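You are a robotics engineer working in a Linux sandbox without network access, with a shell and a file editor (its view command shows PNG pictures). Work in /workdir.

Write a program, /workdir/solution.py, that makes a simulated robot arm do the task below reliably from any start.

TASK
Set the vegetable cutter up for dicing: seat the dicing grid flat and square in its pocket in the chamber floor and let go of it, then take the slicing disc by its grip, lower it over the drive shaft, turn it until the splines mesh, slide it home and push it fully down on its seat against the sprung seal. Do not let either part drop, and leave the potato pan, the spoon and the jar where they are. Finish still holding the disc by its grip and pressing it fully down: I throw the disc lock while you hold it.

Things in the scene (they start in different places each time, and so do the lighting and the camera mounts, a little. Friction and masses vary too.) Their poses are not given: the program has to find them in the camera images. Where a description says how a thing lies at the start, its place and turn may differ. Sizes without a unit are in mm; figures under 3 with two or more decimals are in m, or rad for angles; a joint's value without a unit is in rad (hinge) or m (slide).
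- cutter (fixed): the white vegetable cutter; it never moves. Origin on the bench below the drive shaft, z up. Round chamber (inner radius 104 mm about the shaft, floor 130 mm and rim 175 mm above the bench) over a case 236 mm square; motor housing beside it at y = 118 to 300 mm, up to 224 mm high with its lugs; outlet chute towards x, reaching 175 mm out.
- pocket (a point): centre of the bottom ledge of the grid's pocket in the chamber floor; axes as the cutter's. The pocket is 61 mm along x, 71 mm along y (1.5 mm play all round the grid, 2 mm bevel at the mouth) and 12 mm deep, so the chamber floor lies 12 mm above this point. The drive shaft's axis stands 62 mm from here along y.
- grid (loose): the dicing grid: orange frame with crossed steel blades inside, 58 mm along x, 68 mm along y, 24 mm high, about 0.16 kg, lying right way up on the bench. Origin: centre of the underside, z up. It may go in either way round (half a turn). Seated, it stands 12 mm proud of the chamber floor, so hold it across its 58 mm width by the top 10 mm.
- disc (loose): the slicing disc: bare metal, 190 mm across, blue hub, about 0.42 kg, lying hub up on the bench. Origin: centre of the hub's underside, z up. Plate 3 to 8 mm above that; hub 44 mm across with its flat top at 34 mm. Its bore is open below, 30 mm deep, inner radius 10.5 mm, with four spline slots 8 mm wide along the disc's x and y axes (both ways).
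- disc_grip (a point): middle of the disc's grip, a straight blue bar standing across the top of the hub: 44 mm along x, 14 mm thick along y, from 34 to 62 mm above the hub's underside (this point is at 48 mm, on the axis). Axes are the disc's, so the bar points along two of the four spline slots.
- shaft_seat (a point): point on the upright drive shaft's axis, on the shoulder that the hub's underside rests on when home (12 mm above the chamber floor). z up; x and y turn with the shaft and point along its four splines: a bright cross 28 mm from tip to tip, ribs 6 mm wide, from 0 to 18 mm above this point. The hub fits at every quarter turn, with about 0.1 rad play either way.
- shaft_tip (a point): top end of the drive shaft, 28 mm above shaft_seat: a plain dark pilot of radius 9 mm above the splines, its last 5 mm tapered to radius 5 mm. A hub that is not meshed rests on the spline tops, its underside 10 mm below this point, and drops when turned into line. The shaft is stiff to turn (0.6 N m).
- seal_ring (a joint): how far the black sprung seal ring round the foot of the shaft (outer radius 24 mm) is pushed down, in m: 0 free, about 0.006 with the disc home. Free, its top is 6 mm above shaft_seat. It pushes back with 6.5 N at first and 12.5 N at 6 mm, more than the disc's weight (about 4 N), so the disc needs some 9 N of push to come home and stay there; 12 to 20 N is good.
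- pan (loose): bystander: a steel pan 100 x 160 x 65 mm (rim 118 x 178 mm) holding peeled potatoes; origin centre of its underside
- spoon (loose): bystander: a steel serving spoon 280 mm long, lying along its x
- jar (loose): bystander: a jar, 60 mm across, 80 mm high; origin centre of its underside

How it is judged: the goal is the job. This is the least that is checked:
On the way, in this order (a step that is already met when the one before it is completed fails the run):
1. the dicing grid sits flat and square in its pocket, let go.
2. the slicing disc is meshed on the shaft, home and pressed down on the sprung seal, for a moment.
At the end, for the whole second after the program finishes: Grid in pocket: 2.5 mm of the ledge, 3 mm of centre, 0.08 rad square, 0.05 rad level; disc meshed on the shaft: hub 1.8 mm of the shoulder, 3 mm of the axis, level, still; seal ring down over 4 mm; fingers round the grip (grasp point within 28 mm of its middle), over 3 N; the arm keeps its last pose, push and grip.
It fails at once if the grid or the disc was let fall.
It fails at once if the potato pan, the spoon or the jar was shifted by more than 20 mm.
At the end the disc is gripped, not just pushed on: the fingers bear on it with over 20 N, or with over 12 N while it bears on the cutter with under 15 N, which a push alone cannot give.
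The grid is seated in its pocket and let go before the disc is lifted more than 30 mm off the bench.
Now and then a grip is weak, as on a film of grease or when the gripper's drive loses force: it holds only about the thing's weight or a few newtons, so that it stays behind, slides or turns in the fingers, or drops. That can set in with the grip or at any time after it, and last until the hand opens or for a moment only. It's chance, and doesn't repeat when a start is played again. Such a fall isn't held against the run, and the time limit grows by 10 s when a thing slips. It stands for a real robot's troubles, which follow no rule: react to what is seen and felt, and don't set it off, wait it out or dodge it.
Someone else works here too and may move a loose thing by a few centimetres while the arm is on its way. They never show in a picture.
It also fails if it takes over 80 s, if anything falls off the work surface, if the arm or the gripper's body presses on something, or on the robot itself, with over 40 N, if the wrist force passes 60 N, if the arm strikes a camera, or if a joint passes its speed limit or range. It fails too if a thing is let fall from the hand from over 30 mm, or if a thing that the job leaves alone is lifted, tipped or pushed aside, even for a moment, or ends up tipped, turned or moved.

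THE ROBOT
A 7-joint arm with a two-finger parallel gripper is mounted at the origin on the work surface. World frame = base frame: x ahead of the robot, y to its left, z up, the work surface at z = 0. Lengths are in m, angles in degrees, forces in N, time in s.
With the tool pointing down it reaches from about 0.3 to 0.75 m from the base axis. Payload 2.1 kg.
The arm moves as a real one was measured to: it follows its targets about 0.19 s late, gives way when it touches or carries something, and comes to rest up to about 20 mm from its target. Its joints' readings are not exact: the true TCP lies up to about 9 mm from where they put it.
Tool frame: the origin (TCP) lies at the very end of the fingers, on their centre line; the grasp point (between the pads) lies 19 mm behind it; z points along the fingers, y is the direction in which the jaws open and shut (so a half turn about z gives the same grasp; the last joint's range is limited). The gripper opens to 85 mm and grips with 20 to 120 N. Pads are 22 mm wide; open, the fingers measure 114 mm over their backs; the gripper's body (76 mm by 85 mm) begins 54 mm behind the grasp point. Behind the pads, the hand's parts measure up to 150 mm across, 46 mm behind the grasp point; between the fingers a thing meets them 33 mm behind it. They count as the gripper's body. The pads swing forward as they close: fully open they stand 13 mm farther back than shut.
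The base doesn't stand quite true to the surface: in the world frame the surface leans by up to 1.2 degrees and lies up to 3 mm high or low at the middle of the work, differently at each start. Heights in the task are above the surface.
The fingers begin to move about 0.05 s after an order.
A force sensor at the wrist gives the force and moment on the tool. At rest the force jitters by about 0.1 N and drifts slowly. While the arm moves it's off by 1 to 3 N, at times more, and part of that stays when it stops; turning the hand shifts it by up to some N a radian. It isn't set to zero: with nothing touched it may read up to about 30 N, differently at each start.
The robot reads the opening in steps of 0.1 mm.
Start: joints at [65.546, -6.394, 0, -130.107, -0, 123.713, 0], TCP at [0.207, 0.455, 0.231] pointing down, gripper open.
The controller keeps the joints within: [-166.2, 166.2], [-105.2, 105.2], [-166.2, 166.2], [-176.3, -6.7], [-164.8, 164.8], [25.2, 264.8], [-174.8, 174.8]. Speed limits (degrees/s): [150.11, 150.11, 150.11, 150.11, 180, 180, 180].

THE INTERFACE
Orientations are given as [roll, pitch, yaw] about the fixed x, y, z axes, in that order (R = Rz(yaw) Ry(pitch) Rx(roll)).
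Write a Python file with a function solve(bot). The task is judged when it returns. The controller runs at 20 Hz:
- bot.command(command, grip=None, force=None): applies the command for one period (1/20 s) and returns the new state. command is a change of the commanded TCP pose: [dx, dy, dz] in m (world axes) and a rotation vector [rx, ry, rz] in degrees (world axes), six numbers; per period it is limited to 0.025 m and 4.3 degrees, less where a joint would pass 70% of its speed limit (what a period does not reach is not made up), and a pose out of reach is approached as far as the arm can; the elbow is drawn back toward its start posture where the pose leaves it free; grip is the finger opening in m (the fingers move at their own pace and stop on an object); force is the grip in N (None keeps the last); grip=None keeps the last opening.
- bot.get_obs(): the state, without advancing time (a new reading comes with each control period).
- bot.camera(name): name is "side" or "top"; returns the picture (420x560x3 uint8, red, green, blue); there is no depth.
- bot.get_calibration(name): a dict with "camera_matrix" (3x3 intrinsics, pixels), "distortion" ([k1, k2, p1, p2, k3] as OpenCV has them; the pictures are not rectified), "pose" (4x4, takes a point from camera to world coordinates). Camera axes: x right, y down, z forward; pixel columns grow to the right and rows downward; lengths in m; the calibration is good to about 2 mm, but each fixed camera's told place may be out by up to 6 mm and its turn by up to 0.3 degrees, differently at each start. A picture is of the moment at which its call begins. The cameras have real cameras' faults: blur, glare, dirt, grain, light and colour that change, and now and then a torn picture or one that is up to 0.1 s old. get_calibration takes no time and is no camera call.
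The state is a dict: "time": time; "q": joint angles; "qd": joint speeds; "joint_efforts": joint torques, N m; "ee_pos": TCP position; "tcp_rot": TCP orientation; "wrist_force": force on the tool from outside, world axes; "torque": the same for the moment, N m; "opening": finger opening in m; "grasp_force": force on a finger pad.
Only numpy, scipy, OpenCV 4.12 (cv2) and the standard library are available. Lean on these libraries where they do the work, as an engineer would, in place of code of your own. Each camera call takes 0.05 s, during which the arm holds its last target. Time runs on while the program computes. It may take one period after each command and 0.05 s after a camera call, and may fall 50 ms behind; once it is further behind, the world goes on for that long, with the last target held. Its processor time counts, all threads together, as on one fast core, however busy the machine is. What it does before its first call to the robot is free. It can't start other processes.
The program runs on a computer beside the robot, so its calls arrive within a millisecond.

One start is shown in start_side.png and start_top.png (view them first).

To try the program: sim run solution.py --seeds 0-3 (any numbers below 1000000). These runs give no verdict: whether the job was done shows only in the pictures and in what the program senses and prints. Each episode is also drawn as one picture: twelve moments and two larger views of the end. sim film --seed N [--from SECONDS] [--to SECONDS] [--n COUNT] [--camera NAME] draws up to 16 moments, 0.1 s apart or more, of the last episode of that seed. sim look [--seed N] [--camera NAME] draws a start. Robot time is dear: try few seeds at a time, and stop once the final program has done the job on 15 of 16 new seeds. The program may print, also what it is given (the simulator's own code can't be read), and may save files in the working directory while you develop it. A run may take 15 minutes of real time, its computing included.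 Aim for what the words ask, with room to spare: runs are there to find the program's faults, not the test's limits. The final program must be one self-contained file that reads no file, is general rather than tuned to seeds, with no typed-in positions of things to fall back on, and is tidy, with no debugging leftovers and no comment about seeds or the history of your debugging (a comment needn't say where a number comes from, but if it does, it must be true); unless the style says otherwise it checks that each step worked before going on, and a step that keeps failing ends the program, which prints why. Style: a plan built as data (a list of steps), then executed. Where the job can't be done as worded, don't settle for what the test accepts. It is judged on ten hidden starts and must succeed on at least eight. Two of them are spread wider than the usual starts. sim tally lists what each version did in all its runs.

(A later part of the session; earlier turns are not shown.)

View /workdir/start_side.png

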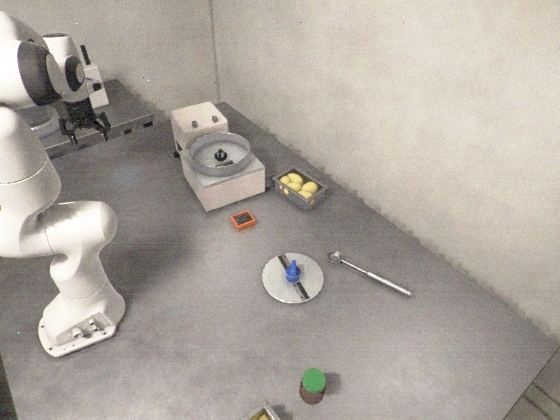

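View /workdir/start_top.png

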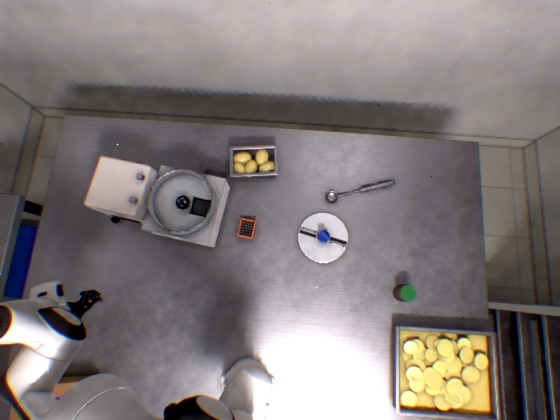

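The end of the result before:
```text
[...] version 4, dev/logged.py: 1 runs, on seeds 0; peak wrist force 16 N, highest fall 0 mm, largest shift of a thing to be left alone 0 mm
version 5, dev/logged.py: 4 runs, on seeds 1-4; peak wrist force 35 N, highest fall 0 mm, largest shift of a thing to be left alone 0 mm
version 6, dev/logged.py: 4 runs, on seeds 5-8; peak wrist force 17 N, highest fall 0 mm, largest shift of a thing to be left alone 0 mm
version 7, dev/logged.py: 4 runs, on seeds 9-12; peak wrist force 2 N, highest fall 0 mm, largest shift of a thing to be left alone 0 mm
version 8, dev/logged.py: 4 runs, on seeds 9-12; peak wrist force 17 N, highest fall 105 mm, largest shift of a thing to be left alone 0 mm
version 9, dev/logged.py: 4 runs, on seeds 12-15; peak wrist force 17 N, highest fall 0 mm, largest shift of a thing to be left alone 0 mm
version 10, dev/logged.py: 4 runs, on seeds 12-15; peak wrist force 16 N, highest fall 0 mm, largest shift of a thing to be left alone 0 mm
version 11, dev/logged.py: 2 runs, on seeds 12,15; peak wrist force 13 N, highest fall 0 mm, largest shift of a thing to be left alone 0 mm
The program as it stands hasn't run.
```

```bash
cd /workdir && sim run solution.py --seeds 100-103 2>&1 | tee /tmp/f100.txt
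```

```text
seed 100: ran (55.88 s, 1.98 s of it while the program computed)
  peaks (forces smoothed over 0.04 s; joint_speed as a share of its limit): {'wrist_N': 16.53, 'joint_speed': 0.42}
  printed:
      0.0 s  survey the bench
      2.1 s  hover over the grid
      6.1 s  grip the grid
     13.2 s  carry the grid
     17.2 s  gauge the grid
     19.3 s  seat the grid
     25.0 s  release the grid
     28.2 s  hover over the disc
     32.0 s  grip the disc
     39.2 s  carry the disc
     44.1 s  gauge the disc
     44.2 s  lower the disc
     46.6 s  mesh the disc
     48.7 s  press the disc home
    The grid is seated and the disc is held home: throw the lock.
seed 101: ran (54.91 s, 1.46 s of it while the program computed)
  peaks (forces smoothed over 0.04 s; joint_speed as a share of its limit): {'wrist_N': 15.76, 'joint_speed': 0.35}
  printed:
      0.0 s  survey the bench
      1.6 s  hover over the grid
      5.8 s  grip the grid
     12.4 s  carry the grid
     15.9 s  gauge the grid
     18.1 s  seat the grid
     26.1 s  release the grid
     29.2 s  hover over the disc
     32.9 s  grip the disc
     37.5 s  carry the disc
     42.2 s  gauge the disc
     42.3 s  lower the disc
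     44.5 s  mesh the disc
     48.1 s  press the disc home
    The grid is seated and the disc is held home: throw the lock.
seed 102: ran (61.73 s, 1.43 s of it while the program computed)
  peaks (forces smoothed over 0.04 s; joint_speed as a share of its limit): {'wrist_N': 17.17, 'joint_speed': 0.36}; upsets: ['grid was moved 26 mm at 4.1 s']
  printed:
      0.0 s  survey the bench
      1.5 s  hover over the grid
             the grid lies 26 mm from where it was
      7.9 s  grip the grid
     15.3 s  carry the grid
     18.7 s  gauge the grid
     21.1 s  seat the grid
     30.2 s  release the grid
     33.4 s  hover over the disc
     37.2 s  grip the disc
     41.9 s  carry the disc
     47.0 s  gauge the disc
     47.1 s  lower the disc
     49.8 s  mesh the disc
     53.3 s  press the disc home
    The grid is seated and the disc is held home: throw the lock.
seed 103: ran (53.21 s, 1.26 s of it while the program computed)
  peaks (forces smoothed over 0.04 s; joint_speed as a share of its limit): {'wrist_N': 16.42, 'joint_speed': 0.34}; upsets: ['grid was moved 18 mm at 4.1 s']
  printed:
      0.0 s  survey the bench
      1.3 s  hover over the grid
             the grid lies 18 mm from where it was
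      7.8 s  grip the grid
     15.6 s  carry the grid
     19.3 s  gauge the grid
     21.2 s  seat the grid
     26.4 s  release the grid
     29.5 s  hover over the disc
     33.8 s  grip the disc
     37.8 s  carry the disc
     42.3 s  gauge the disc
     42.5 s  lower the disc
     44.9 s  mesh the disc
     46.9 s  press the disc home
    The grid is seated and the disc is held home: throw the lock.
seed 100 drawn, picture: /workdir/pics/film_48_100.png
seed 101 drawn, picture: /workdir/pics/film_48_101.png
seed 102 drawn, picture: /workdir/pics/film_48_102.png
seed 103 drawn, picture: /workdir/pics/film_48_103.png
4 run
```

View /workdir/pics/film_48_100.png

View /workdir/pics/film_48_102.png

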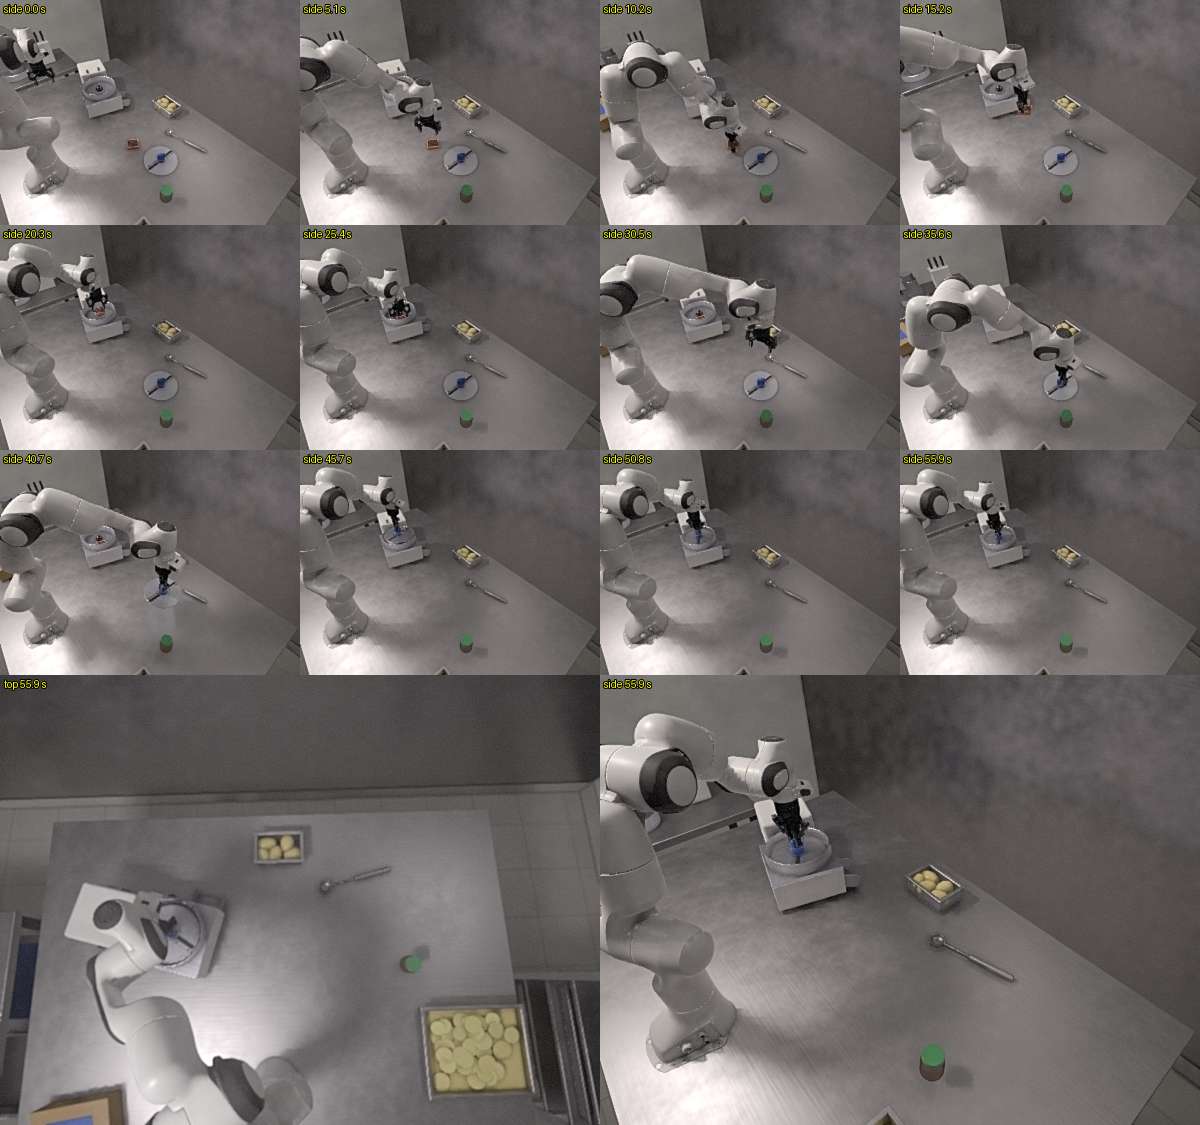

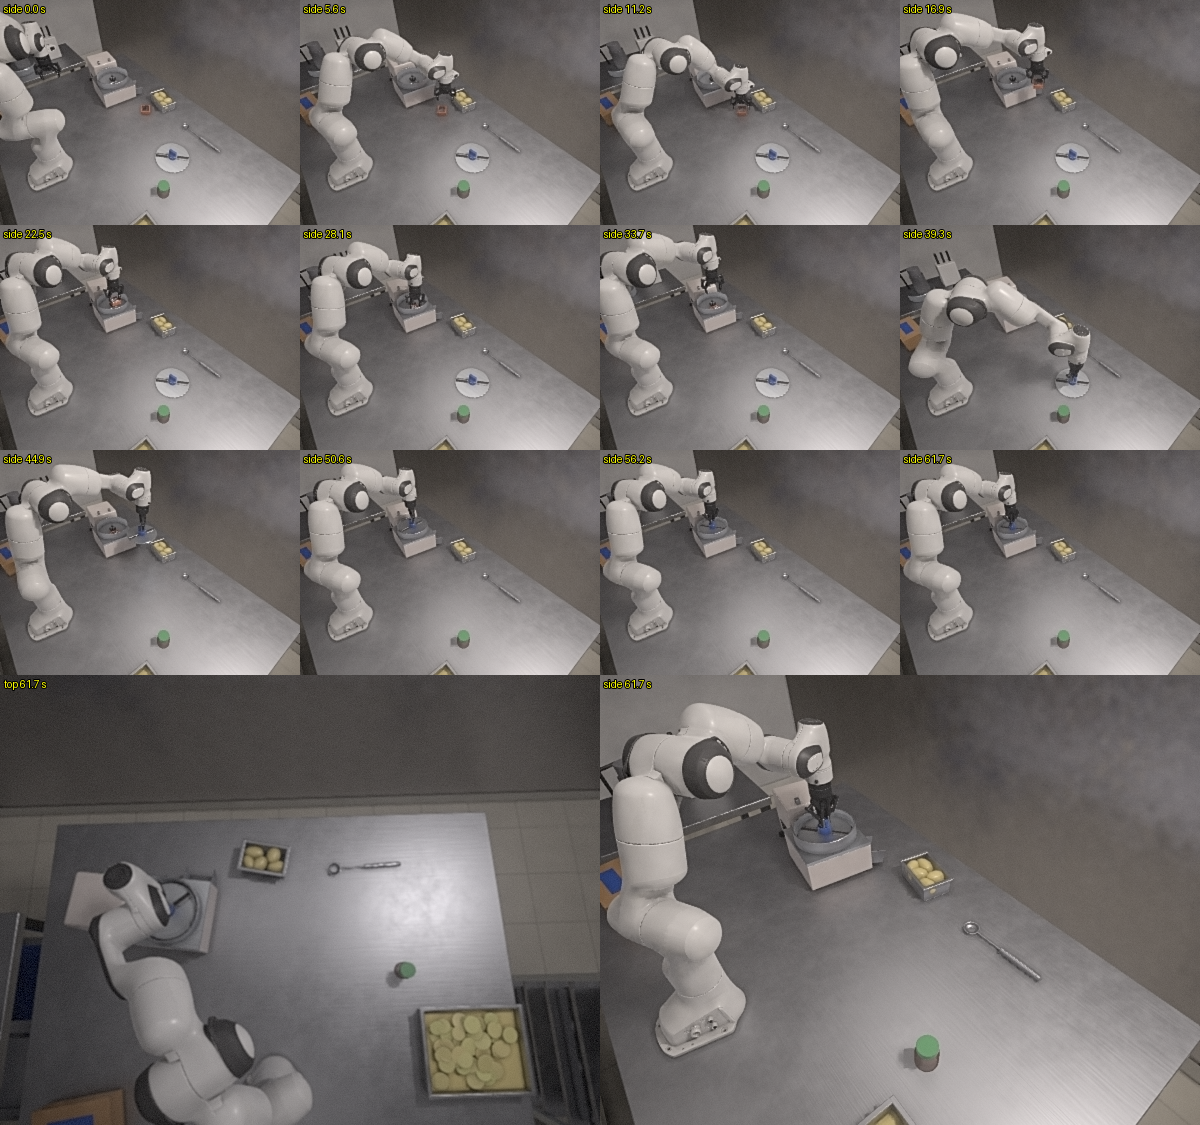

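```bash
cd /workdir && sim run solution.py --seeds 104-107 2>&1 | tee /tmp/f104.txt
```

```text
seed 104: stopped at 80.00 s: out of time (80.0 s, 1.93 s of it while the program computed)
  peaks (forces smoothed over 0.04 s; joint_speed as a share of its limit): {'wrist_N': 6.76, 'joint_speed': 0.26}
  printed:
      0.0 s  survey the bench
      1.5 s  hover over the grid
             the grid lies 6 mm from where it was
      9.7 s  grip the grid
     16.9 s  carry the grid
     21.3 s  gauge the grid
             setback: the grid does not sit square in the fingers
     23.5 s  put the grid back
     30.6 s  hover over the grid
             the grid lies 4 mm from where it was
     33.8 s  grip the grid
     41.8 s  carry the grid
     46.2 s  gauge the grid
             setback: the grid does not sit square in the fingers
     48.4 s  put the grid back
     55.7 s  hover over the grid
             the grid lies 4 mm from where it was
     58.9 s  grip the grid
     67.0 s  carry the grid
     71.4 s  gauge the grid
             setback: the grid does not sit square in the fingers
     73.6 s  put the grid back
seed 105: ran (58.68 s, 1.28 s of it while the program computed)
  peaks (forces smoothed over 0.04 s; joint_speed as a share of its limit): {'wrist_N': 16.81, 'joint_speed': 0.39}; upsets: ['grid was moved 29 mm at 5.3 s']
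  printed:
      0.0 s  survey the bench
      1.3 s  hover over the grid
             the grid lies 29 mm from where it was
      8.8 s  grip the grid
     15.7 s  carry the grid
     19.8 s  gauge the grid
     22.4 s  seat the grid
     31.8 s  release the grid
     34.9 s  hover over the disc
     37.4 s  grip the disc
     41.3 s  carry the disc
     45.3 s  gauge the disc
     45.4 s  lower the disc
     47.7 s  mesh the disc
     51.5 s  press the disc home
    The grid is seated and the disc is held home: throw the lock.
seed 106: ran (51.93 s, 1.08 s of it while the program computed)
  peaks (forces smoothed over 0.04 s; joint_speed as a share of its limit): {'wrist_N': 15.56, 'joint_speed': 0.43}
  printed:
      0.0 s  survey the bench
      1.2 s  hover over the grid
      5.3 s  grip the grid
     11.6 s  carry the grid
     15.6 s  gauge the grid
     18.0 s  seat the grid
     23.1 s  release the grid
     26.3 s  hover over the disc
     29.7 s  grip the disc
     34.6 s  carry the disc
     39.0 s  gauge the disc
     39.2 s  lower the disc
     41.3 s  mesh the disc
     43.7 s  press the disc home
    The grid is seated and the disc is held home: throw the lock.
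seed 107: ran (52.1 s, 1.25 s of it while the program computed)
  peaks (forces smoothed over 0.04 s; joint_speed as a share of its limit): {'wrist_N': 15.69, 'joint_speed': 0.42}
  printed:
      0.0 s  survey the bench
      1.3 s  hover over the grid
      6.8 s  grip the grid
     13.3 s  carry the grid
     18.1 s  gauge the grid
     20.0 s  seat the grid
     25.8 s  release the grid
     29.0 s  hover over the disc
     32.0 s  grip the disc
     37.5 s  carry the disc
     41.9 s  gauge the disc
     42.0 s  lower the disc
     44.9 s  mesh the disc
     44.9 s  press the disc home
    The grid is seated and the disc is held home: throw the lock.
seed 104 drawn, picture: /workdir/pics/film_52_104.png
seed 105 drawn, picture: /workdir/pics/film_52_105.png
seed 106 drawn, picture: /workdir/pics/film_52_106.png
seed 107 drawn, picture: /workdir/pics/film_52_107.png
4 run
```

View /workdir/pics/film_52_104.png

```bash
cd /workdir && cat dev/im.py dev/fmt.py dev/endchk.py; ls dev data
```

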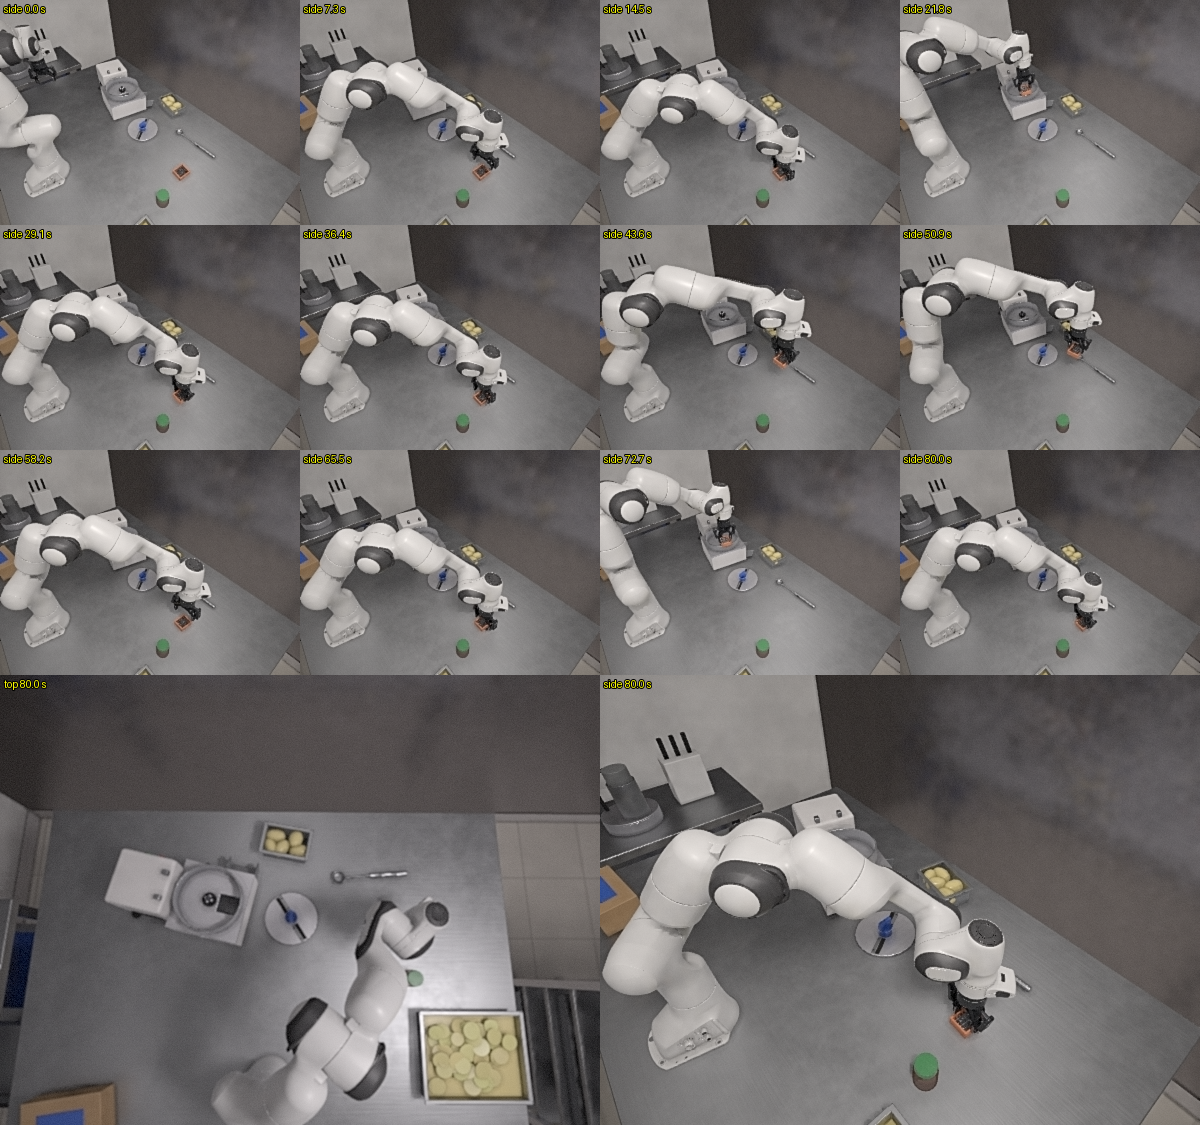

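```text
import sys;sys.path.insert(0,'/workdir')
from util import *
import solution as S
def views(seed):
    D=pickle.load(open(f'/workdir/data/run{seed}.pkl','rb'));out=[]
    for i in range(0,len(D['img'])-2,3):
        g=D['img'][i];c=S.Camera(D['cal'][g['n']]);c.pose=g['cam'];fr=[x['im'] for x in D['img'][i:i+3]]
        hand=S.shifted(g['tool'],np.r_[-g['err'],0,0,0])
        v=S.View(c,fr);v.rgb=np.median(fr,0).astype(np.float32);v.g=g;v.frames=fr;out.append(v)
    return out
if __name__=='__main__':
  ims=[]
  for seed in sys.argv[1:]:
    for v in views(seed):
        g=v.g
        if g['t']<1.5: continue
        c=v.camera.project(g['tool'][:3,3]-[0,0,.06]);h,s=50,3;im=crop(v.rgb,c,h,s)
        for p in v.screens: cv2.polylines(im,[((p-c)*s+h*s).astype(np.int32)],True,(0,255,0))
        cv2.putText(im,'%s %s %.1f'%(seed,g['n'],g['t']),(4,14),0,.5,(0,0,255));ims.append(im)
  cv2.imwrite('/tmp/a.png',grid(ims,6))
import sys,re
t=open(sys.argv[1]).read()
t=re.sub(r'\n +#',' #',t);t=re.sub(r' +TAG.*\n| +printed:\n','',t);t=t.replace('(forces smoothed over 0.04 s; joint_speed as a share of its limit)','');t=re.sub(r'\n +','\n ',t);print(t)
from im import *
from solution import *
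np.set_printoptions(precision=1,suppress=True,linewidth=170)
ims=[]
for seed in sys.argv[1:]:
    V=views(seed)
    for st,z in(('end',.142),('free',.148)):
        W=[v for v in V if v.g['step']==st]
        if not W: continue
        g=W[0].g;C=g['cutter'];tool=[v for v in V if v.g['step']=='end'][0].g['tool']
        side=W[0].masked(windows=[apply(C,CUTTER['rim'].corners)],screens=[apply(shifted(g['tool'],np.r_[-g['err'],0,0,0]),p) for p in hand_pieces(g['opening'])])
        T,s=track(DISC,pose([*C[:2,3],z],UP*yaw_of(tool)),[side],[.001,.001,.004,.05,.05,.05],2);T2=np.linalg.inv(C)@T
        print(seed,st,T2[:3,3]*1e3,'tilt',np.degrees(T2[:2,2]),s*100)
        ims.append(overlay(side,[(DISC,T)],C[:3,3]+[0,0,.16],37,6))
cv2.imwrite('/tmp/a.png',grid(ims,4))
data:
exp1.pkl
run0.pkl
run1.pkl
run10.pkl
run11.pkl
run12.pkl
run13.pkl
run14.pkl
run15.pkl
run2.pkl
run3.pkl
run4.pkl
run5.pkl
run6.pkl
run7.pkl
run8.pkl
run9.pkl
start0.pkl
start1.pkl
start10.pkl
start11.pkl
start12.pkl
start13.pkl
start14.pkl
start15.pkl
start2.pkl
start3.pkl
start4.pkl
start5.pkl
start6.pkl
start7.pkl
start8.pkl
start9.pkl

dev:
collect.py
endchk.py
exp1.py
fault1.py
fault2.py
fault3.py
fmt.py
go.sh
im.py
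logged.py
ph.py
ph2.py
pl.py
t1.py
t10.py
t11.py
t12.py
t13.py
t14.py
t15.py
t16.py
t17.py
t2.py
t3.py
t4.py
t5.py
t6.py
t7.py
t8.py
t9.py
tail.py
util.py
vis.py
```

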